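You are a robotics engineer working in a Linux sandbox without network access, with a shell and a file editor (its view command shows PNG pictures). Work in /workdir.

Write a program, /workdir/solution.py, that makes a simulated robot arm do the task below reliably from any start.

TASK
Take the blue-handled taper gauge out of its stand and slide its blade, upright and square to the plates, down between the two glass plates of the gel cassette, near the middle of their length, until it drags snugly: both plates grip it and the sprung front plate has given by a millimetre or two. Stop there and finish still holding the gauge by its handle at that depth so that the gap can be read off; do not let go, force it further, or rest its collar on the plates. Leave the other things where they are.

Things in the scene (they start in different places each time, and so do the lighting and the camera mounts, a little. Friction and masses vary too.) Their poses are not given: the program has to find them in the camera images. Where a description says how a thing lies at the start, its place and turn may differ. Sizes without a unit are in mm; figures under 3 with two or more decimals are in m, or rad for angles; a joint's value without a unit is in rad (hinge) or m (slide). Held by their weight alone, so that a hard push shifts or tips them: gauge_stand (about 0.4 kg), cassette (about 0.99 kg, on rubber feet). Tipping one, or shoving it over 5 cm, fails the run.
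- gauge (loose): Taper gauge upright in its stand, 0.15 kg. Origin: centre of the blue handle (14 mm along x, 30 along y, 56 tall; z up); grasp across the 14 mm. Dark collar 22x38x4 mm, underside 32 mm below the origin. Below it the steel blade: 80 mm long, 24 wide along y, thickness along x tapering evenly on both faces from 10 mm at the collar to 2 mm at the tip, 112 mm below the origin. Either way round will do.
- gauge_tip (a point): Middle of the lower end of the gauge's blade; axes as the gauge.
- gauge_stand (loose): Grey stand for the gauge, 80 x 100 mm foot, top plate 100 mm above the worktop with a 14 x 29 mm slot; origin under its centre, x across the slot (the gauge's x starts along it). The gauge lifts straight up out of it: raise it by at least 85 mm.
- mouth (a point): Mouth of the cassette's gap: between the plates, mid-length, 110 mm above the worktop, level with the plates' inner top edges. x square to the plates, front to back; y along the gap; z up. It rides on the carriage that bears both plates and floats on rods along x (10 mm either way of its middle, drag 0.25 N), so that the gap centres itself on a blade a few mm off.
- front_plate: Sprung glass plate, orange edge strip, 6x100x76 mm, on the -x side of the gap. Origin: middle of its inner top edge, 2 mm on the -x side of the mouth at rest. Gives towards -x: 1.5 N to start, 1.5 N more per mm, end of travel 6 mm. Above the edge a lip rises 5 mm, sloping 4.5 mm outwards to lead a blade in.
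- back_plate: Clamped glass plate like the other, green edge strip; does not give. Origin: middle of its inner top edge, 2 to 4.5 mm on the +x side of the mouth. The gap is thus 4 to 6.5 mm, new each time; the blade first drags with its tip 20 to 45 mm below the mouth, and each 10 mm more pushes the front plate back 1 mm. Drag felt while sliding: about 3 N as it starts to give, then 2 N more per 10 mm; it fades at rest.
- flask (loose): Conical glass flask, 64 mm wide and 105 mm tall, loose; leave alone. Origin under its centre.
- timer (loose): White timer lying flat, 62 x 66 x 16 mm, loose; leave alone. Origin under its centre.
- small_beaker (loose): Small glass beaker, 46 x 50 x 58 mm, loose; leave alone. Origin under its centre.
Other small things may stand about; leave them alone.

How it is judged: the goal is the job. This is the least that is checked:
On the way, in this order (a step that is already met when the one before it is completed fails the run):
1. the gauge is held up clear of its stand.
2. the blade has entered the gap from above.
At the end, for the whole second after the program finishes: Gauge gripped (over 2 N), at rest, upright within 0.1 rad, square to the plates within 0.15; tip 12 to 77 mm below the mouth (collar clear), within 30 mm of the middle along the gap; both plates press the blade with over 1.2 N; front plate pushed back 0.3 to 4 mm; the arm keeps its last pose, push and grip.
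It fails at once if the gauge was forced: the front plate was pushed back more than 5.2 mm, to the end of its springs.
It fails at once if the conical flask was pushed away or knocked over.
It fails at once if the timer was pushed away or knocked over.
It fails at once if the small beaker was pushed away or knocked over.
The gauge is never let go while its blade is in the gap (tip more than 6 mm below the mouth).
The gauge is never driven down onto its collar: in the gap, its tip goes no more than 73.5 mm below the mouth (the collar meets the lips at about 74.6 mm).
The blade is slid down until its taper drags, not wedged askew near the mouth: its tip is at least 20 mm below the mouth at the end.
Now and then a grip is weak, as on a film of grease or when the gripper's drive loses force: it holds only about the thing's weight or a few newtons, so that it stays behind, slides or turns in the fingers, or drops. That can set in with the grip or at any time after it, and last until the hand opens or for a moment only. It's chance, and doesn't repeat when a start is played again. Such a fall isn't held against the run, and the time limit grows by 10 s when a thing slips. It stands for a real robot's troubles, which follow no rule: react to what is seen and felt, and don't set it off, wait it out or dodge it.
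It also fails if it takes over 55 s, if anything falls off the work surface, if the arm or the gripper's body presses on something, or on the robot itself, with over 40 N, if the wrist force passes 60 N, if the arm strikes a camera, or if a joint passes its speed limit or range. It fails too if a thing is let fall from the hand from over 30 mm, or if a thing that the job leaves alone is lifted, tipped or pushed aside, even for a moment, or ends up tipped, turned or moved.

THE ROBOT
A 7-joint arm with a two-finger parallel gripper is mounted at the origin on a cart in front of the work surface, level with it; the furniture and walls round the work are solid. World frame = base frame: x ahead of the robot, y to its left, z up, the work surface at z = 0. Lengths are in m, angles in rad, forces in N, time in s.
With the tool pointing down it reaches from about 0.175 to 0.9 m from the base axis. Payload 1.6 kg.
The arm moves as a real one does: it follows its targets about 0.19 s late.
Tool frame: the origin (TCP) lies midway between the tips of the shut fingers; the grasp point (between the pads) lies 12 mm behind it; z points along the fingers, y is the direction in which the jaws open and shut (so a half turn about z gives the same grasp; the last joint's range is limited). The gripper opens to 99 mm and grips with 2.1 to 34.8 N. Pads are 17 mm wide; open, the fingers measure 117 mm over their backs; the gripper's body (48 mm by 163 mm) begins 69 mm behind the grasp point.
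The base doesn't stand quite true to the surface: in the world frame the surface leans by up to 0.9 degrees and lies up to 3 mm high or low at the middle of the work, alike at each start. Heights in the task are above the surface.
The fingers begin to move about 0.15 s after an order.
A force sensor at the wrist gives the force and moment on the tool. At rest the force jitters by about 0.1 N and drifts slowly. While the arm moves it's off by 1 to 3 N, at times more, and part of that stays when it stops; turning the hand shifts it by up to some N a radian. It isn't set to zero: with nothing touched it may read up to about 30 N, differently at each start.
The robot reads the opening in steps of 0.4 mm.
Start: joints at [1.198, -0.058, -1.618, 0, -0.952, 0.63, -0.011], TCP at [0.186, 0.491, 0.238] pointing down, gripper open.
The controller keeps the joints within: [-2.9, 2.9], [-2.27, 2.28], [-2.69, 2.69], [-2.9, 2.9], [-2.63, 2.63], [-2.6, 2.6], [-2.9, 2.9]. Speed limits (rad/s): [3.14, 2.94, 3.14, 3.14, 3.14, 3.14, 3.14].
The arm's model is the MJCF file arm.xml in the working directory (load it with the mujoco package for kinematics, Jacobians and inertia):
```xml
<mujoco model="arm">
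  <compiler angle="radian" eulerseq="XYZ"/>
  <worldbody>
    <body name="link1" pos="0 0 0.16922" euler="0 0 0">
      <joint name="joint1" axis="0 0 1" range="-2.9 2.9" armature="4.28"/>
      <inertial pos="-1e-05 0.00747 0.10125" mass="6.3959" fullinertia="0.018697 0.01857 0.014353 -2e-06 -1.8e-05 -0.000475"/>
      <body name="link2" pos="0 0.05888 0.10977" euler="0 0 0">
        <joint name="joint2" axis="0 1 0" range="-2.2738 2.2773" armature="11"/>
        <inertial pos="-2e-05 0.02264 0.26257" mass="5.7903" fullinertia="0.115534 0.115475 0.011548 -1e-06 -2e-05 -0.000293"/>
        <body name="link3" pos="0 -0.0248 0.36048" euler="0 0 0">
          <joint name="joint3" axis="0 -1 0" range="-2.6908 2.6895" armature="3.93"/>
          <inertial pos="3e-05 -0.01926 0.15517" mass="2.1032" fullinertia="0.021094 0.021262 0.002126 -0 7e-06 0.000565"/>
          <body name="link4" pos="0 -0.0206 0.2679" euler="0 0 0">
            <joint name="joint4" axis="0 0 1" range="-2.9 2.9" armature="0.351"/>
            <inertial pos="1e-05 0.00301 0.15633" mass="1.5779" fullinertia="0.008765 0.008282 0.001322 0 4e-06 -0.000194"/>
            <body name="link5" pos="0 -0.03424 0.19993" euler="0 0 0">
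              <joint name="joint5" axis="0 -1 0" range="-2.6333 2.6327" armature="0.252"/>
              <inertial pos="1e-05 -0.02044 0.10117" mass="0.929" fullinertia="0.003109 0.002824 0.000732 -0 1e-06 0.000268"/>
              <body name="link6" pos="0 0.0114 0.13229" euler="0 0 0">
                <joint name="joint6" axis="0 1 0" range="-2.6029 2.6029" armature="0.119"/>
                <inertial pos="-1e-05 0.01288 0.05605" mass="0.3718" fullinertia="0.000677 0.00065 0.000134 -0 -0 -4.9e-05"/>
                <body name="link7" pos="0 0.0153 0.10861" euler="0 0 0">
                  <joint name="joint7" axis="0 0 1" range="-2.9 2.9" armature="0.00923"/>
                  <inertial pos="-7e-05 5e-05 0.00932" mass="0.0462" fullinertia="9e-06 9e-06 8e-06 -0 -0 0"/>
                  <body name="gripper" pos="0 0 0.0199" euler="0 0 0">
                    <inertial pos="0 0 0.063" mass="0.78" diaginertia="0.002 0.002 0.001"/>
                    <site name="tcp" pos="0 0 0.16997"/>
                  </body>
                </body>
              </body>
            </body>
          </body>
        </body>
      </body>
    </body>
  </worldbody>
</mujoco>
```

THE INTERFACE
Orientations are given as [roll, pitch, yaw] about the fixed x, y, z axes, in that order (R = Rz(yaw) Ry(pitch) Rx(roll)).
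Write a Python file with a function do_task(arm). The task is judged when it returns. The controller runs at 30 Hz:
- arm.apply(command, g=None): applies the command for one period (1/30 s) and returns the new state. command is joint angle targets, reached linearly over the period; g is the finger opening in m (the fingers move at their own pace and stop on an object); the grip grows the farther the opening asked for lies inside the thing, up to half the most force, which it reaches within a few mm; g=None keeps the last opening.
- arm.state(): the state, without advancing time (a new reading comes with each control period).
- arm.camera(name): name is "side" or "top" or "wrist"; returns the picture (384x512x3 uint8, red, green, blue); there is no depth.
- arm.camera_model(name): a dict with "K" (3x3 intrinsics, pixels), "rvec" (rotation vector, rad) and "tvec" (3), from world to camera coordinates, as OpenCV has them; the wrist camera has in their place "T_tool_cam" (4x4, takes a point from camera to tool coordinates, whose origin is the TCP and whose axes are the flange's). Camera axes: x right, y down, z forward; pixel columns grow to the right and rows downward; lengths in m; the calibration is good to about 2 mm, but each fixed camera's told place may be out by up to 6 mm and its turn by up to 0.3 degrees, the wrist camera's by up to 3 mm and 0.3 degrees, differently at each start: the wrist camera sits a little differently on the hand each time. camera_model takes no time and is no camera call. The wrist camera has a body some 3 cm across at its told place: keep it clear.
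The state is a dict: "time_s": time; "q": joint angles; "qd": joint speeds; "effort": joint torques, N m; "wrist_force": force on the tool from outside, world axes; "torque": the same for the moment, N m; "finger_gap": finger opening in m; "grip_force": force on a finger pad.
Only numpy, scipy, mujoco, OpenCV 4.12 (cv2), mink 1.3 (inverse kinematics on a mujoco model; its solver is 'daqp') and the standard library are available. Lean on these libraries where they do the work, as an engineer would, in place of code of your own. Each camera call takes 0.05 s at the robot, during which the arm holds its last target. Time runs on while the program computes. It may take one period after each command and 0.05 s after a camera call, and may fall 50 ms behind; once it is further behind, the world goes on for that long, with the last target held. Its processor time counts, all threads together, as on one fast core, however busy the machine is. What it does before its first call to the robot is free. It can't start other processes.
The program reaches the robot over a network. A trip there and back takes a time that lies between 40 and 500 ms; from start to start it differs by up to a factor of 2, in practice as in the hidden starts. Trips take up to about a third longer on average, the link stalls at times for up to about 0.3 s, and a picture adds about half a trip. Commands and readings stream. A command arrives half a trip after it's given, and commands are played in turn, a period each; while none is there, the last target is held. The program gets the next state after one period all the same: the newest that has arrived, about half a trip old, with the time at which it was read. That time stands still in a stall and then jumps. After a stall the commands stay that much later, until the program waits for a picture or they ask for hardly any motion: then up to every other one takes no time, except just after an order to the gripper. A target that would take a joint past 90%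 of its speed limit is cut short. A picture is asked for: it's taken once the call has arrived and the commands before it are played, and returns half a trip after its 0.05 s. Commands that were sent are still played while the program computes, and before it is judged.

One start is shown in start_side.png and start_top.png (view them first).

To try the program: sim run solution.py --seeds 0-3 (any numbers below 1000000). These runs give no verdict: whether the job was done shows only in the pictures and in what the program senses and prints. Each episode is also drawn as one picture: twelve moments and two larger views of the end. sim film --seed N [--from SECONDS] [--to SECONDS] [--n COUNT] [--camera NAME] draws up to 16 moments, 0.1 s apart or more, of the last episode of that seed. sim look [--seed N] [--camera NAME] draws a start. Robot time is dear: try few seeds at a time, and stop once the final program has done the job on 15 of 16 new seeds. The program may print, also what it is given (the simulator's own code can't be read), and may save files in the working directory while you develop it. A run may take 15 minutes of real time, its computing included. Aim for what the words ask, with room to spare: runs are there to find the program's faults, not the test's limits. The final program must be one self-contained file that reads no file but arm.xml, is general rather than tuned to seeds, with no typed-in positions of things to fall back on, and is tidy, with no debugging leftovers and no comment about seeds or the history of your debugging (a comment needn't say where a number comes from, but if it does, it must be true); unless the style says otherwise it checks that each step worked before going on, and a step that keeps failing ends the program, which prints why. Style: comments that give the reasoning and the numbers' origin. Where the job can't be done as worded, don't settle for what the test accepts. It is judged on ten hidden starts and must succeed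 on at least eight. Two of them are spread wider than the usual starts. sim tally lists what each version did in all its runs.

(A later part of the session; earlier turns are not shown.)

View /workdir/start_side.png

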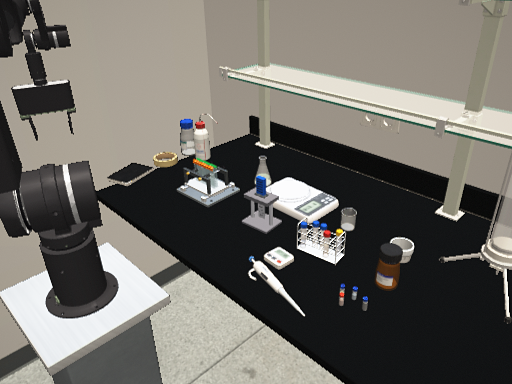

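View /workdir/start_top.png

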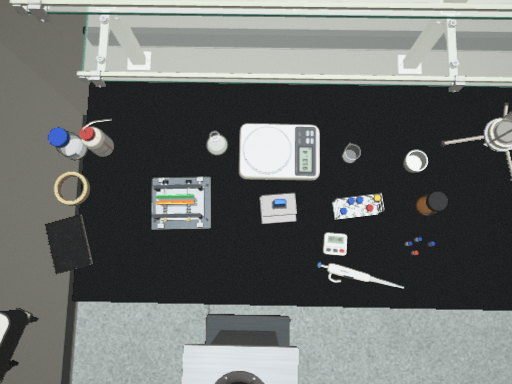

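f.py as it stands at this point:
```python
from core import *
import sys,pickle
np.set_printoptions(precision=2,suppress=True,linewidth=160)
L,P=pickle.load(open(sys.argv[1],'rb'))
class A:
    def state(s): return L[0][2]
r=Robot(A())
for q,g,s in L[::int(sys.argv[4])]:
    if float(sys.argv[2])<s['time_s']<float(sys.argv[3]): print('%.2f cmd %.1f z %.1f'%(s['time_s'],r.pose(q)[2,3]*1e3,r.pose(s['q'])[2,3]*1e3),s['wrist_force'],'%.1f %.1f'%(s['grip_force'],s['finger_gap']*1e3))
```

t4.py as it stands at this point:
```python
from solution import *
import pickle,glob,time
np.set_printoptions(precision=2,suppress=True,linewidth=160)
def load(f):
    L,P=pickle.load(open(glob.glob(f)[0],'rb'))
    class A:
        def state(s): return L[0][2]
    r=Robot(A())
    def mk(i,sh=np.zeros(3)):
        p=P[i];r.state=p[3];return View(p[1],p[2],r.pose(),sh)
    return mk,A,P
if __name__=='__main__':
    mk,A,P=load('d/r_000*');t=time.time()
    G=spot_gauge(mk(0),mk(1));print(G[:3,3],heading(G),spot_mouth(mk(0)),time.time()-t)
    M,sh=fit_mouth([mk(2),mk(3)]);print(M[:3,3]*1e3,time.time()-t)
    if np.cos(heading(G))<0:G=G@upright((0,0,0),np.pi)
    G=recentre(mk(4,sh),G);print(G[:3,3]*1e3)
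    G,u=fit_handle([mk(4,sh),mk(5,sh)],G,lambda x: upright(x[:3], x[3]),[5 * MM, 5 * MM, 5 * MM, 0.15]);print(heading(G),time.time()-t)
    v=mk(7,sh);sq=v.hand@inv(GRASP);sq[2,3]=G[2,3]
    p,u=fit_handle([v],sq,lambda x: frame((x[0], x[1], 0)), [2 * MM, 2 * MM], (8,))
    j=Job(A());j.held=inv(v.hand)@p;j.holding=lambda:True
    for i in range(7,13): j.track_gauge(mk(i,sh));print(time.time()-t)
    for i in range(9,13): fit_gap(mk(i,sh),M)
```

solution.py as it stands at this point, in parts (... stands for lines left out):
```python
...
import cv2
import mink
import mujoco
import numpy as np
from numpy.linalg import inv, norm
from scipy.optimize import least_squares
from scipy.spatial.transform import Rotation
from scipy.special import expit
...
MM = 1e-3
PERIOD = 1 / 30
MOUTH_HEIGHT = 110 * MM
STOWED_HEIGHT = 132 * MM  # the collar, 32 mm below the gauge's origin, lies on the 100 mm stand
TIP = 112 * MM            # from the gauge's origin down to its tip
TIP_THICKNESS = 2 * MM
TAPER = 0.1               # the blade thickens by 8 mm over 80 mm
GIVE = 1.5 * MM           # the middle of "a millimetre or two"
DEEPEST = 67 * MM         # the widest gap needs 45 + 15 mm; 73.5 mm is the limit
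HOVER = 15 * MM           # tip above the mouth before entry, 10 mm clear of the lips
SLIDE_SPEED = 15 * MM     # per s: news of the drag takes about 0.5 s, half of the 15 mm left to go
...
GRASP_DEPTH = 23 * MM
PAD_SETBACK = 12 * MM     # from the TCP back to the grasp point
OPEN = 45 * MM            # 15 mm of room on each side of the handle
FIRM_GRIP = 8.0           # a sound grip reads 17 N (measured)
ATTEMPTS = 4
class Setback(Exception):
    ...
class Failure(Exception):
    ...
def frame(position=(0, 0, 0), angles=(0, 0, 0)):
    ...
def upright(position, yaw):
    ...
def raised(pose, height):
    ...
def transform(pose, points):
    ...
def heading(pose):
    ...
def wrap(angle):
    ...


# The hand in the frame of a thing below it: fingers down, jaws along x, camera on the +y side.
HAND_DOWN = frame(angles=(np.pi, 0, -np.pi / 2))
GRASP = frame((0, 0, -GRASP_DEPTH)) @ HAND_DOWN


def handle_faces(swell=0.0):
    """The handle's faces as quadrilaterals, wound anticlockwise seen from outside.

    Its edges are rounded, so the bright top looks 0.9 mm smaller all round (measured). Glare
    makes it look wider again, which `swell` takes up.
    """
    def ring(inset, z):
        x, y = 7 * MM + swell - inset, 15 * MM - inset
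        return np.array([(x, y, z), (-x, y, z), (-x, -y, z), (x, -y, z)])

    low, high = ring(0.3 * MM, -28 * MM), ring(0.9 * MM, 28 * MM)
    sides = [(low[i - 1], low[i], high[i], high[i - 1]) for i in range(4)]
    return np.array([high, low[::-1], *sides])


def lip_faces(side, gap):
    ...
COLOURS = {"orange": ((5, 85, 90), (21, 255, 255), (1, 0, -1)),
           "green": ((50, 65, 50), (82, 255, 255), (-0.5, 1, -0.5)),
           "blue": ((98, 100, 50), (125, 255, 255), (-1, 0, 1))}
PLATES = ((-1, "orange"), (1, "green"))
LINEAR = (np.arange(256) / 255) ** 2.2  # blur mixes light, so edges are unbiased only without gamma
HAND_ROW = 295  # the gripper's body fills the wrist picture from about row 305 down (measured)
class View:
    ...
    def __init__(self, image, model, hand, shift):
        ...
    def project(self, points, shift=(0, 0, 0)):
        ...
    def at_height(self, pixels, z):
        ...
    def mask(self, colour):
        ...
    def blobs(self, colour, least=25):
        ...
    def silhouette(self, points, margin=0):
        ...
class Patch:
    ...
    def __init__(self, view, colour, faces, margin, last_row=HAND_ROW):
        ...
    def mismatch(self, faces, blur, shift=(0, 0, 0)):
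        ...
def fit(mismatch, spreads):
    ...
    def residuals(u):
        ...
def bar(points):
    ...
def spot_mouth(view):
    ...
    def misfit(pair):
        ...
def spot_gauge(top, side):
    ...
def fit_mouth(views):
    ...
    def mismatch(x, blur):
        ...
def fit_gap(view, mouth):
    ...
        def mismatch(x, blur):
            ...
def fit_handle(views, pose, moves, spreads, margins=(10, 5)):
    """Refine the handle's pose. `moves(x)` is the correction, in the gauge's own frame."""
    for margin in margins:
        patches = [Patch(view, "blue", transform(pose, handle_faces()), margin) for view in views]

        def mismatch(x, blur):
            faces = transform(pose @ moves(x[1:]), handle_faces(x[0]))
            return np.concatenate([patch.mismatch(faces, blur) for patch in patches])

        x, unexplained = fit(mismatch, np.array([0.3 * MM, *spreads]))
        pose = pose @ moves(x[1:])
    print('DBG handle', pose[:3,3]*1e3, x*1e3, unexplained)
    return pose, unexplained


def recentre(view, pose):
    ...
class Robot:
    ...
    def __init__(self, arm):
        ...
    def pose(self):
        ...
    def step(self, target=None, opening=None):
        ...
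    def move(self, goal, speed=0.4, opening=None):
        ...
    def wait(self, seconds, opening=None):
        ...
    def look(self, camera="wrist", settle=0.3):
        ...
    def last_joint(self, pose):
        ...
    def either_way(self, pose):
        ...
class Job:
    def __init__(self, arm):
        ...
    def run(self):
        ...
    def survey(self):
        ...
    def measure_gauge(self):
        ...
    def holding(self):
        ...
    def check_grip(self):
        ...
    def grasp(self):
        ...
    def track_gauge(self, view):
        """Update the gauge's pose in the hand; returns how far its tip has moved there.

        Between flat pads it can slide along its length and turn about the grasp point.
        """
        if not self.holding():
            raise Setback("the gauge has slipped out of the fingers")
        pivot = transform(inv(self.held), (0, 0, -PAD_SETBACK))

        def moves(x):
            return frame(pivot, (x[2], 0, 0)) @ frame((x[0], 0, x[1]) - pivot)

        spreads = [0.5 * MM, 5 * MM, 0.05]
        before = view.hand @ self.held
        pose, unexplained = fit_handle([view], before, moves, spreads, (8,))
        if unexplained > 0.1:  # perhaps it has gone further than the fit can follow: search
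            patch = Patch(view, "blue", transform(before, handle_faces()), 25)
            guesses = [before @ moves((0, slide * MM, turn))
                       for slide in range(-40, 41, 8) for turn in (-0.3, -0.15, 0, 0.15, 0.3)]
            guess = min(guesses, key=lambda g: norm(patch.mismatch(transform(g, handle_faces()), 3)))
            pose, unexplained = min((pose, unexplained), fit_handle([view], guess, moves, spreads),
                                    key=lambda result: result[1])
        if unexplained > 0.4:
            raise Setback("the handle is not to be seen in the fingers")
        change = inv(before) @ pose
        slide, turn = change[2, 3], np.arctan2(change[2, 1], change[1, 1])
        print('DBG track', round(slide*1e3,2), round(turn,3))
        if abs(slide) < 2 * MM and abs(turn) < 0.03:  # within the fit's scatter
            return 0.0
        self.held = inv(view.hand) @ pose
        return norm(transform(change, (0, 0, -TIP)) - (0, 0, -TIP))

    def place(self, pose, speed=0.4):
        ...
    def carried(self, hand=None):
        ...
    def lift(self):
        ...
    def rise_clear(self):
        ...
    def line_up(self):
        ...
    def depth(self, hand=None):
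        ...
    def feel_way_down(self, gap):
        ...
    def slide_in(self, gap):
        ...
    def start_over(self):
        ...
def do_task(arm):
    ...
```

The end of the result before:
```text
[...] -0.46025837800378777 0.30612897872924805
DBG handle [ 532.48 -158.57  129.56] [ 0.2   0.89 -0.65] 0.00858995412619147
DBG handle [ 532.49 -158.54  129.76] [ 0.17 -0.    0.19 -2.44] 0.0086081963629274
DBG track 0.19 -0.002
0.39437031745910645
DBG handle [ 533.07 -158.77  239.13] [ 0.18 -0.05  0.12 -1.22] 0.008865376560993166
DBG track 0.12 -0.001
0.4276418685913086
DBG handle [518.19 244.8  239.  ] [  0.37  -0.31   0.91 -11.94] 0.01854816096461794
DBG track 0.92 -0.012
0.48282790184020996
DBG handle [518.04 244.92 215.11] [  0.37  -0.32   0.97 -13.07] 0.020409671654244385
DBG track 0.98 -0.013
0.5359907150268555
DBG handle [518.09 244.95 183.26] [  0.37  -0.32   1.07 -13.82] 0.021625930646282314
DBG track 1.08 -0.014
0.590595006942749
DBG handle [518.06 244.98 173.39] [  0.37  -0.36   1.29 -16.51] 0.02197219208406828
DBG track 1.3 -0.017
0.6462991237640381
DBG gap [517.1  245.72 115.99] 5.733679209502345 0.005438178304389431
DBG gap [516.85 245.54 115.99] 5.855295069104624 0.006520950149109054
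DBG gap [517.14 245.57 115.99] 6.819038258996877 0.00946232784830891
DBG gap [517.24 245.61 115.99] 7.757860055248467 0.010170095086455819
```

```bash
cd /workdir; cat solution.py rec.py > dev.py; sim run dev.py --seeds 2-5
```

```text
seed 2: ran (23.44 s, 0.37 s of it while the program computed)
  peaks (forces smoothed over 0.04 s; joint_speed as a share of its limit): {'wrist_N': 6.22, 'joint_speed': 0.57}
  printed:
    DBG mouth [-0.2   0.74  5.22 -2.41 -0.26 -1.43  0.26] 0.06552154706832022
    DBG handle [ 500.03 -150.6   129.11] [ 0.07  0.   -0.01 -0.08 -0.16] 0.009692568385851459
    DBG handle [ 501.13 -151.43  129.11] [ 0.14  0.8  -1.  ] 0.010830049638565764
    DBG handle [ 500.5  -151.35  193.26] [  0.1   -0.07   0.85 -17.52] 0.009705912187530266
    DBG track 0.86 -0.018
    DBG handle [523.02 256.49 248.56] [  0.24  -0.38   1.06 -17.61] 0.03522570608166889
    DBG track 1.08 -0.018
    DBG gap [523.6  257.07 115.22] 6.418623471289724 0.006339510251147063
    DBG onset 0.04247957431647981 0.04418623471289724 3.4401369991286295 0.19927533358029276
    DBG handle [523.38 257.46 171.23] [  0.27  -0.4    1.16 -17.46] 0.03783977268287709
    DBG track 1.18 -0.017
    DBG gap [523.47 256.65 115.22] 7.7922406234251715 0.009670324392324871
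    Done: the tip is 57 mm below the mouth and the front plate has given 1.4 mm.
    d/r_004_319.pkl
seed 3: ran (21.61 s, 0.26 s of it while the program computed)
  peaks (forces smoothed over 0.04 s; joint_speed as a share of its limit): {'wrist_N': 6.17, 'joint_speed': 0.56}
  printed:
    DBG mouth [-0.3  -1.21  6.45 -1.21  0.32 -0.31  0.33] 0.006047497232545418
    DBG handle [414.09 -88.06 131.54] [ 0.11  0.01 -0.01 -0.03 -0.23] 0.004909927983062891
    DBG handle [414.22 -89.08 131.54] [ 0.47  0.49 -0.98] 0.009248423589217136
    DBG handle [413.82 -88.82 195.72] [  0.34  -0.19   1.12 -12.56] 0.007589770083642259
    DBG track 1.14 -0.013
    DBG handle [539.55 217.09 250.69] [  0.45  -0.27   1.44 -19.12] 0.025664266129799367
    DBG track 1.46 -0.019
    DBG gap [540.04 218.26 116.45] 5.836883402188774 0.003982167243271939
    DBG onset 0.03517100334506901 0.03836883402188773 4.061917986706801 0.17938806624460876
    DBG handle [539.86 218.48 179.66] [  0.43  -0.26   1.41 -17.85] 0.031283243137761575
    DBG track 1.43 -0.018
    DBG gap [539.87 218.02 116.45] 7.164659570080316 0.006485330991941636
    Done: the tip is 50 mm below the mouth and the front plate has given 1.3 mm.
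    d/r_002_379.pkl
seed 4: ran (21.17 s, 0.23 s of it while the program computed)
  peaks (forces smoothed over 0.04 s; joint_speed as a share of its limit): {'wrist_N': 6.09, 'joint_speed': 0.57}
  printed:
    DBG mouth [ 0.03 -1.5   3.91 -2.12  0.04  0.14  0.03] 0.009417543461930716
    DBG handle [541.5  -12.69 128.63] [ 0.15  0.02 -0.02 -0.06 -0.36] 0.003792529441217346
    DBG handle [542.24 -13.24 128.63] [ 0.27  0.7  -0.63] 0.006080133365417382
    DBG handle [541.76 -13.09 192.78] [  0.23  -0.14   0.98 -13.29] 0.005551554882119141
    DBG track 0.99 -0.013
    DBG handle [492.05 296.85 247.99] [  0.39  -0.26   1.79 -26.85] 0.020367303889290932
    DBG track 1.8 -0.027
    DBG gap [492.57 297.95 113.91] 5.470944738254867 0.007618211863103294
    DBG onset 0.032680214451663234 0.03470944738254867 3.666517601098671 0.18565160083723486
    DBG handle [492.51 298.44 180.15] [  0.37  -0.27   1.95 -27.97] 0.02063744048391714
    DBG track 1.96 -0.028
    DBG gap [492.27 297.54 113.91] 6.903989141864886 0.00844116237600493
    Done: the tip is 48 mm below the mouth and the front plate has given 1.4 mm.
    d/r_003_908.pkl
seed 5: ran (21.26 s, 0.25 s of it while the program computed)
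  peaks (forces smoothed over 0.04 s; joint_speed as a share of its limit): {'wrist_N': 6.12, 'joint_speed': 0.56}
  printed:
    DBG mouth [-1.33 -3.81  3.91 -0.66  0.05  1.82  1.28] 0.009834563088479546
    DBG handle [ 527.36 -140.62  128.25] [ 0.11  0.01 -0.02 -0.07 -0.23] 0.009384926931167624
    DBG handle [ 527.88 -141.33  128.25] [ 0.3  -0.02 -0.8 ] 0.006253913901797023
    DBG handle [ 527.51 -141.25  191.06] [ 0.31  0.06 -0.28  3.76] 0.006217205030086467
    DBG track -0.28 0.004
    DBG handle [468.38 184.57 245.73] [ 0.33  0.1  -0.22  4.05] 0.019957395412720014
    DBG track -0.22 0.004
    DBG gap [468.46 185.76 113.91] 5.605598906428477 0.009431332176126512
    DBG onset 0.03392073318355544 0.03605598906428476 3.9670174081569662 0.19240653763153887
    DBG handle [468.62 185.77 177.16] [ 0.33  0.08 -0.06  2.3 ] 0.023839486038606476
    DBG track -0.07 0.002
    DBG gap [468.56 185.22 113.91] 6.95170750489657 0.010140026167859298
    Done: the tip is 49 mm below the mouth and the front plate has given 1.3 mm.
    d/r_001_719.pkl
seed 2 drawn, picture: /workdir/pics/film_7_2.png
seed 3 drawn, picture: /workdir/pics/film_7_3.png
seed 4 drawn, picture: /workdir/pics/film_7_4.png
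seed 5 drawn, picture: /workdir/pics/film_7_5.png
4 run
```

View /workdir/pics/film_7_4.png

```bash
cd /workdir; python f.py d/r_003* 8 13 3; python - <<'E'
import pickle,glob,cv2,numpy as np
L,P=pickle.load(open(glob.glob('d/r_003*')[0],'rb'))
cv2.imwrite('m.png',np.hstack([cv2.resize(P[i][1][180:310,250:330,::-1],None,fx=5,fy=5,interpolation=cv2.INTER_CUBIC) for i in (6,7,8,9)]))
print([p[3]['time_s'] for p in P])
E
```

View /workdir/m.png

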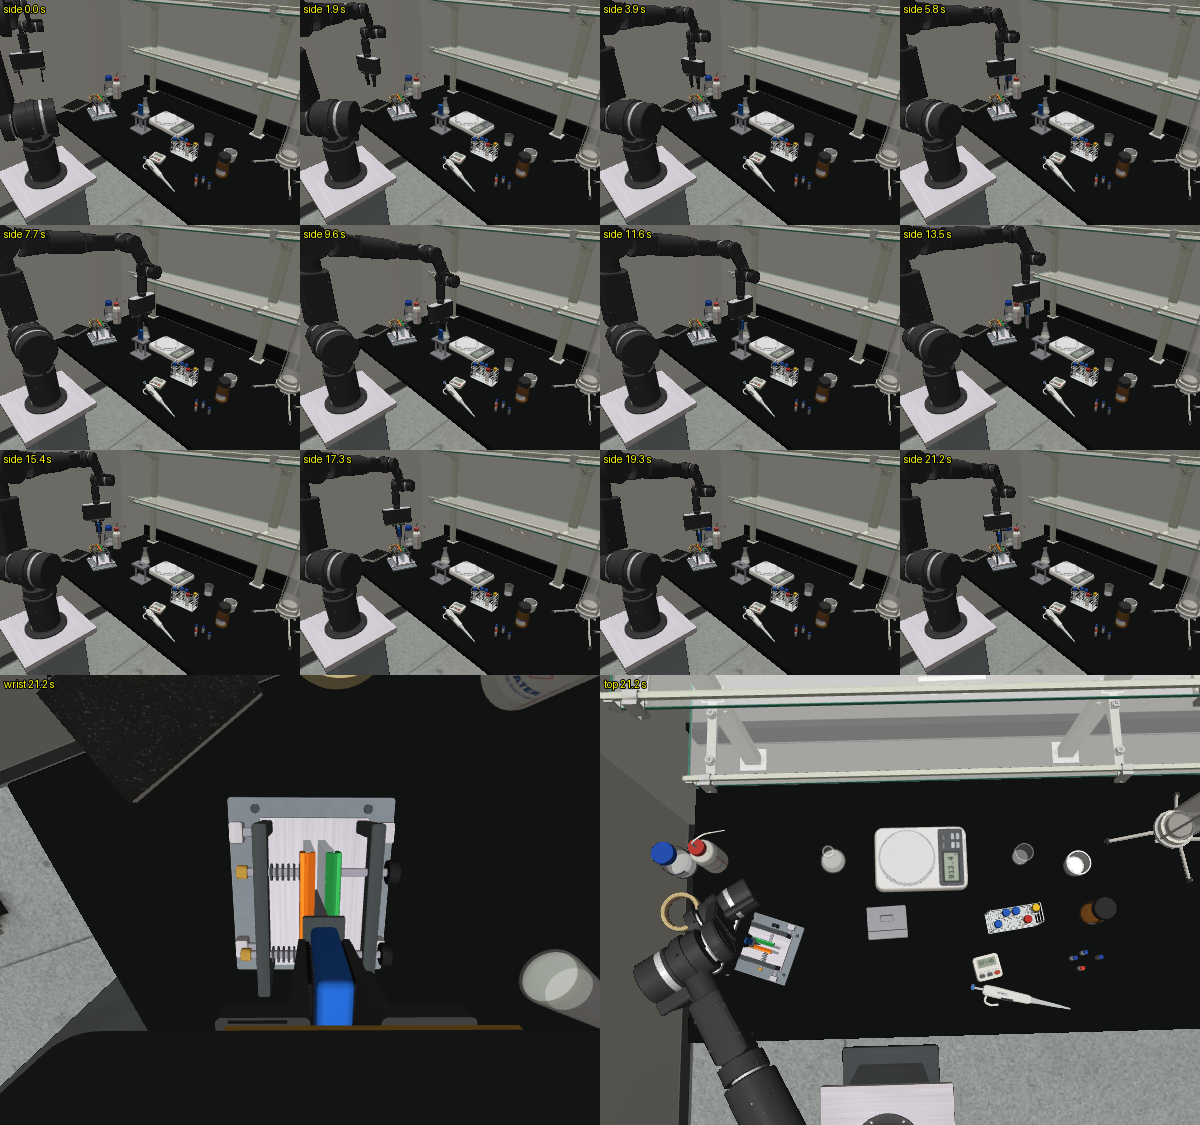

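```text
8.06 cmd 187.0 z 192.0 [-7.32 -1.74 -2.6 ] 0.0 45.0
8.16 cmd 187.0 z 188.8 [-7.14 -1.91 -2.72] 0.0 45.0
8.25 cmd 187.0 z 186.8 [-7.33 -1.21 -2.41] 0.0 45.0
8.75 cmd 186.8 z 187.4 [-7.65 -1.41 -2.82] 0.0 45.0
8.84 cmd 184.6 z 187.3 [-7.82 -1.76 -2.81] 0.0 45.0
8.95 cmd 178.6 z 187.1 [-7.75 -1.67 -2.43] 0.0 45.0
9.04 cmd 168.6 z 187.0 [-8.1  -1.76 -2.52] 0.0 45.0
9.15 cmd 155.8 z 186.0 [-7.64 -1.38 -2.06] 0.0 45.0
9.25 cmd 141.6 z 181.9 [-7.51 -1.77 -2.29] 0.0 45.0
9.35 cmd 128.0 z 174.0 [-7.96 -1.5  -1.69] 0.0 45.0
9.44 cmd 117.0 z 164.0 [-7.23 -1.32 -2.28] 0.0 45.0
9.55 cmd 109.6 z 150.5 [-7.19 -1.52 -1.89] 0.0 45.0
9.64 cmd 106.2 z 138.5 [-7.32 -1.48 -2.07] 0.0 45.0
9.75 cmd 105.6 z 125.7 [-7.63 -1.47 -2.18] 0.0 45.0
9.85 cmd 105.6 z 116.4 [-7.92 -2.13 -2.72] 0.0 45.0
9.93 cmd 105.6 z 111.1 [-7.58 -1.77 -2.66] 0.0 45.0
10.02 cmd 105.6 z 108.2 [-7.76 -1.83 -2.95] 0.0 45.0
10.15 cmd 105.6 z 106.8 [-8.   -1.57 -2.67] 0.0 45.0
10.25 cmd 105.6 z 106.6 [-7.79 -1.48 -2.46] 0.0 40.8
10.34 cmd 105.6 z 106.3 [-7.76 -1.76 -2.62] 0.0 20.2
10.78 cmd 106.2 z 106.2 [-9.28 -1.63  3.71] 17.7 13.7
10.88 cmd 112.4 z 106.2 [-9.26 -1.51  3.36] 17.7 13.7
10.97 cmd 126.3 z 106.2 [-9.36 -1.61  3.18] 17.7 13.7
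11.05 cmd 144.2 z 106.2 [-9.33 -1.41  2.36] 17.7 13.7
11.18 cmd 160.0 z 108.6 [-7.72 -1.65 -4.89] 17.6 13.7
11.27 cmd 168.9 z 117.4 [-7.64 -1.56 -4.62] 17.6 13.7
11.36 cmd 170.6 z 131.2 [-8.08 -1.6  -4.55] 17.6 13.7
11.47 cmd 170.6 z 148.9 [-7.18 -1.06 -4.36] 17.6 13.7
11.57 cmd 170.6 z 161.0 [-7.87 -1.68 -4.28] 17.6 13.7
11.99 cmd 172.4 z 169.6 [-7.63 -1.64 -4.24] 17.6 13.7
12.10 cmd 181.3 z 170.0 [-7.69 -1.62 -4.27] 17.6 13.7
12.18 cmd 196.7 z 170.2 [-7.45 -1.73 -4.03] 17.6 13.7
12.30 cmd 213.2 z 171.2 [-7.82 -1.74 -4.72] 17.6 13.7
12.40 cmd 224.6 z 175.7 [-7.52 -2.01 -4.85] 17.6 13.7
12.50 cmd 228.4 z 186.3 [-8.13 -1.94 -4.55] 17.6 13.7
12.60 cmd 228.5 z 201.3 [-7.73 -1.19 -4.28] 17.6 13.7
12.70 cmd 228.4 z 215.4 [-7.77 -1.36 -3.49] 17.6 13.7
12.80 cmd 228.3 z 223.9 [-7.59 -1.8  -3.83] 17.6 13.7
12.90 cmd 228.0 z 226.6 [-7.69 -1.55 -3.87] 17.6 13.7
[0.2333, 0.55, 2.825, 5.15, 7.3917, 8.625, 10.6833, 11.9, 14.675, 19.725]
```

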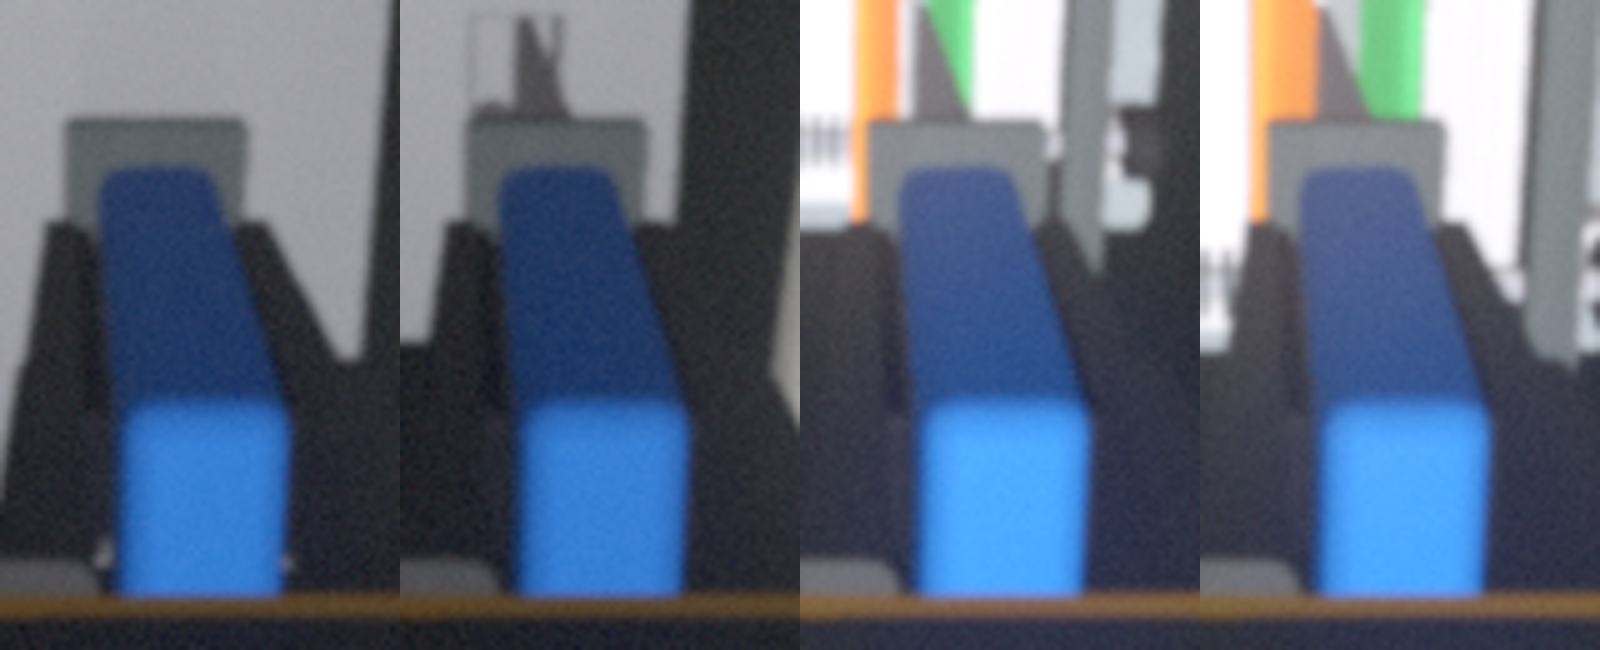

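```bash
cd /workdir; cat > t5.py <<'E'
import solution as S
from t4 import *
import builtins
S.print=lambda *a:None
def faces(top,low,zb,ti=.9,li=.3):
    def ring(inset,sw, z):
        x, y = 7 * MM + sw - inset, 15 * MM - inset
        return np.array([(x, y, z), (-x, y, z), (-x, -y, z), (x, -y, z)])
    lo, hi = ring(li * MM,low, zb * MM), ring(ti * MM,top, 28 * MM)
    return np.array([hi, lo[::-1], *[(lo[i - 1], lo[i], hi[i], hi[i - 1]) for i in range(4)]])
D=[]
for f in sorted(glob.glob('d/r_00[1-4]*')):
    mk,A,P=load(f);G=spot_gauge(mk(0),mk(1));M,sh=fit_mouth([mk(2),mk(3)])
    if np.cos(heading(G))<0:G=G@upright((0,0,0),np.pi)
    G=recentre(mk(4,sh),G);G,u=fit_handle([mk(4,sh),mk(5,sh)],G,lambda x: upright(x[:3], x[3]),[5 * MM, 5 * MM, 5 * MM, 0.15])
    D.append((G,[mk(i,sh) for i in range(6,10)]))
for floor,sw,lat in((.1,0,0),(.1,1,0),(.03,1,0),(.03,1,1),(.1,1,1)):
  print(floor,sw,lat)
  for G,V in D:
    v=V[0];sq=v.hand@inv(GRASP);sq[2,3]=G[2,3]
    p,u=fit_handle([v],sq,lambda x: frame((x[0], x[1], 0)), [2 * MM, 2 * MM], (8,));H=inv(v.hand)@p
    piv=transform(inv(H),(0,0,-.012));out=[]
    for v in V:
        b=v.hand@H;pa=Patch(v,'blue',transform(b,handle_faces()),8)
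        ch=np.sign(pa.seen)*(pa.seen**2+np.sqrt(pa.seen**4+.4*pa.seen**2))/2
        pa.weight=1/np.sqrt(abs(ch)+floor);pa.seen=ch*pa.weight
        x,u=fit(lambda x,bl:pa.mismatch(transform(b@frame(piv,(x[2],x[5]*lat,0))@frame((x[0],0,x[1])-piv),faces(x[3],x[4] if sw else x[3],-28)),bl),np.array([.0005,.005,.05,.001,.001,.02]))
        out.append((x[1]*1e3,x[2]*100))
    print('  ',np.array(out).T.round(1).tolist())
E
python t5.py
```

```text
0.1 0 0
   [[-0.6, -0.6, -0.5, -0.4], [0.9, 0.8, 0.8, 0.6]]
   [[1.1, 1.0, 1.3, 1.3], [-1.6, -1.1, -1.8, -1.7]]
   [[1.0, 0.9, 1.6, 1.8], [-1.3, -1.2, -2.5, -2.6]]
   [[0.8, 0.8, 1.0, 1.1], [-1.7, -1.7, -1.7, -1.7]]
0.1 1 0
   [[-0.5, -0.6, -0.6, -0.4], [0.7, 0.8, 0.8, 0.7]]
   [[0.4, 0.5, 0.7, 0.8], [-0.8, -0.5, -1.1, -1.1]]
   [[0.5, 0.4, 1.0, 1.2], [-0.8, -0.7, -1.8, -2.0]]
   [[0.6, 0.6, 0.8, 0.9], [-1.4, -1.4, -1.4, -1.4]]
0.03 1 0
   [[-0.6, -0.6, -0.6, -0.5], [0.8, 0.8, 0.9, 0.8]]
   [[0.4, 0.5, 1.3, 1.3], [-0.7, -0.5, -1.6, -1.5]]
   [[0.5, 0.4, 1.1, 1.3], [-0.7, -0.6, -1.8, -2.0]]
   [[0.6, 0.6, 0.9, 0.9], [-1.2, -1.3, -1.3, -1.2]]
0.03 1 1
   [[-1.0, -1.1, -0.9, -0.9], [1.4, 1.4, 1.4, 1.2]]
   [[0.4, 0.7, 0.9, 0.9], [-0.7, -0.8, -1.3, -1.2]]
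   [[0.6, 0.5, 1.2, 1.4], [-0.8, -0.7, -1.9, -2.2]]
   [[0.7, 0.7, 0.8, 0.9], [-1.4, -1.4, -1.3, -1.2]]
0.1 1 1
   [[-0.8, -0.8, -0.8, -0.6], [1.0, 1.0, 1.2, 1.0]]
   [[0.4, 0.7, 0.9, 0.9], [-0.8, -0.8, -1.3, -1.2]]
   [[0.6, 0.5, 1.1, 1.3], [-0.9, -0.8, -1.9, -2.1]]
   [[0.7, 0.7, 0.8, 0.9], [-1.5, -1.5, -1.4, -1.4]]
```

```bash
cd /workdir; python - <<'E'
s=open('solution.py').read()
s=s.replace('''def handle_faces(swell=0.0):''','''def handle_faces(swell=(0.0, 0.0)):''')
s=s.replace('''makes it look wider again, which `swell` takes up.''','''changes the width it seems to have, which `swell` takes up at its lower and upper end.''')
s=s.replace('''    def ring(inset, z):
        x, y = 7 * MM + swell - inset,''','''    def ring(inset, extra, z):
        x, y = 7 * MM + extra - inset,''')
s=s.replace('ring(0.3 * MM, -28 * MM), ring(0.9 * MM, 28 * MM)','ring(0.3 * MM, swell[0], -28 * MM), ring(0.9 * MM, swell[1], 28 * MM)')
s=s.replace('moves(x[1:]), handle_faces(x[0]))','moves(x[2:]), handle_faces(x[:2]))').replace('np.array([0.3 * MM, *spreads])','np.array([0.5 * MM, 0.5 * MM, *spreads])').replace('pose = pose @ moves(x[1:])','pose = pose @ moves(x[2:])')
s=s.replace('abs(slide) < 2 * MM and abs(turn) < 0.03','abs(slide) < 2.5 * MM and abs(turn) < 0.04')
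open('solution.py','w').write(s)
E
cat solution.py rec.py > dev.py; sim run dev.py --seeds 6-13 | grep -v "DBG handle\|drawn"
```

```text
seed 6: ran (22.12 s, 0.51 s of it while the program computed)
  peaks (forces smoothed over 0.04 s; joint_speed as a share of its limit): {'wrist_N': 5.98, 'joint_speed': 0.57}
  printed:
    DBG mouth [-1.25 -1.26  7.16  0.98  0.76 -0.01  1.16] 0.007250925046961881
    DBG track 0.88 -0.013
    DBG track 0.6 -0.01
    DBG gap [513.91 185.84 117.16] 6.173241857551353 0.006517388705119342
    DBG onset 0.03978874359619723 0.04173241857551352 3.8537899694597404 0.1583439397200074
    DBG track 0.78 -0.012
    DBG gap [513.41 184.98 117.16] 7.651611500524623 0.009007185526189026
    Done: the tip is 55 mm below the mouth and the front plate has given 1.5 mm.
    d/r_005_283.pkl
seed 7: ran (22.54 s, 0.58 s of it while the program computed)
  peaks (forces smoothed over 0.04 s; joint_speed as a share of its limit): {'wrist_N': 5.92, 'joint_speed': 0.57}
  printed:
    DBG mouth [ 0.65 -0.74  7.2  -1.68  1.3  -0.16 -0.71] 0.008771073791948683
    DBG track 1.21 -0.012
    DBG track 1.17 -0.014
    DBG gap [449.07 283.66 117.2 ] 6.854216476880053 0.0048629634568192765
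    DBG onset 0.04538411038517465 0.04854216476880052 3.9169625342582286 0.18828298246955857
    DBG track 1.33 -0.018
    DBG gap [449.03 283.51 117.2 ] 8.18514458127155 0.009814952705787016
    Done: the tip is 60 mm below the mouth and the front plate has given 1.3 mm.
    d/r_006_29.pkl
seed 8: ran (23.14 s, 0.23 s of it while the program computed)
  peaks (forces smoothed over 0.04 s; joint_speed as a share of its limit): {'wrist_N': 6.1, 'joint_speed': 0.54}
  printed:
    DBG mouth [ 0.2  -1.09  5.02 -2.38  0.14 -0.68 -0.16] 0.013659628590473321
    DBG track -1.44 0.022
    DBG track -0.74 0.009
    DBG gap [596.9  141.33 115.02] 5.531083145538768 0.011428505200715006
    DBG onset 0.034651492478249904 0.03531083145538768 3.3598226418883748 0.1565489893449397
    DBG track -0.94 0.013
    DBG gap [597.   140.86 115.02] 7.018750833455432 0.008722702312447076
    Done: the tip is 50 mm below the mouth and the front plate has given 1.5 mm.
    d/r_008_159.pkl
seed 9: ran (22.78 s, 0.33 s of it while the program computed)
  peaks (forces smoothed over 0.04 s; joint_speed as a share of its limit): {'wrist_N': 5.84, 'joint_speed': 0.56}
  printed:
    DBG mouth [-1.76 -1.49  7.26 -2.38  1.58  0.27  1.72] 0.009874637803411588
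    DBG track -0.42 0.005
    DBG track 0.14 -0.002
    DBG gap [455.45 282.91 117.26] 6.931059362368684 0.005564561075682196
    DBG onset 0.04753976244077861 0.04931059362368683 3.4384774886668263 0.1749033379007642
    DBG track 1.22 -0.017
    DBG gap [455.43 281.92 117.26] 8.40498862968894 0.009058362129287385
    Done: the tip is 63 mm below the mouth and the front plate has given 1.5 mm.
    d/r_007_948.pkl
seed 10: ran (21.39 s, 0.29 s of it while the program computed)
  peaks (forces smoothed over 0.04 s; joint_speed as a share of its limit): {'wrist_N': 6.01, 'joint_speed': 0.56}
  printed:
    DBG mouth [ 2.14  1.07  3.52 -5.49 -0.37 -2.05 -2.1 ] 0.010920512781134338
    DBG track -0.01 -0.001
    DBG track -0.18 0.002
    DBG gap [630.12 228.06 113.52] 4.736580587065266 0.00894396693299541
    DBG onset 0.029036325092160614 0.027365805870652658 3.8893546412110602 0.17885358397906678
    DBG track -0.24 0.005
    DBG gap [629.75 227.41 113.52] 6.424192840270936 0.007393808211313341
    Done: the tip is 44 mm below the mouth and the front plate has given 1.7 mm.
    d/r_010_335.pkl
seed 11: ran (22.02 s, 0.38 s of it while the program computed)
  peaks (forces smoothed over 0.04 s; joint_speed as a share of its limit): {'wrist_N': 7.19, 'joint_speed': 0.56}
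  printed:
    DBG mouth [-0.2  -0.94  1.67 -0.5   1.63 -0.91 -0.23] 0.0595233321309355
    DBG track -0.07 -0.013
    DBG track -0.06 -0.015
    DBG gap [536.06 154.42 111.67] 7.094409504449103 0.010730818508940773
    DBG onset 0.04511450779789351 0.050944095044491024 3.4095718084959845 0.17485000843288423
    DBG track -0.02 -0.014
    DBG gap [535.68 153.64 111.67] 8.499870190049371 0.014843170541117907
    Done: the tip is 60 mm below the mouth and the front plate has given 1.4 mm.
    d/r_009_19.pkl
seed 12: ran (22.45 s, 0.37 s of it while the program computed)
  peaks (forces smoothed over 0.04 s; joint_speed as a share of its limit): {'wrist_N': 5.85, 'joint_speed': 0.57}
  printed:
    DBG mouth [-0.02 -1.67  7.34 -1.55 -0.15  0.78  0.01] 0.0064600461013809805
    DBG track -0.02 0.001
    DBG track -4.06 -0.011
    DBG gap [520.35 294.04 117.34] 5.169512751277248 0.0057602527003342285
    DBG onset 0.029739216733013246 0.03169512751277247 4.310809521057736 0.1705896775815001
    DBG track -0.12 -0.0
    DBG gap [519.99 293.78 117.34] 6.74534365532704 0.0069597215120391935
    Done: the tip is 45 mm below the mouth and the front plate has given 1.6 mm.
    d/r_012_998.pkl
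seed 13: ran (21.77 s, 0.24 s of it while the program computed)
  peaks (forces smoothed over 0.04 s; joint_speed as a share of its limit): {'wrist_N': 5.85, 'joint_speed': 0.57}
  printed:
    DBG mouth [-1.18 -2.46  4.69 -0.12  0.91  1.52  0.94] 0.06835946414958359
    DBG track -0.11 0.001
    DBG track -0.22 0.003
    DBG gap [495.27 130.4  114.69] 7.208791957158009 0.006996699997948291
    DBG onset 0.04815787653423187 0.05208791957158008 3.65243860348348 0.18535670099821222
    DBG track -0.07 0.001
    DBG gap [495.07 129.3  114.69] 8.60221661039751 0.012347030374395985
    Done: the tip is 63 mm below the mouth and the front plate has given 1.4 mm.
    d/r_011_943.pkl
8 run
```

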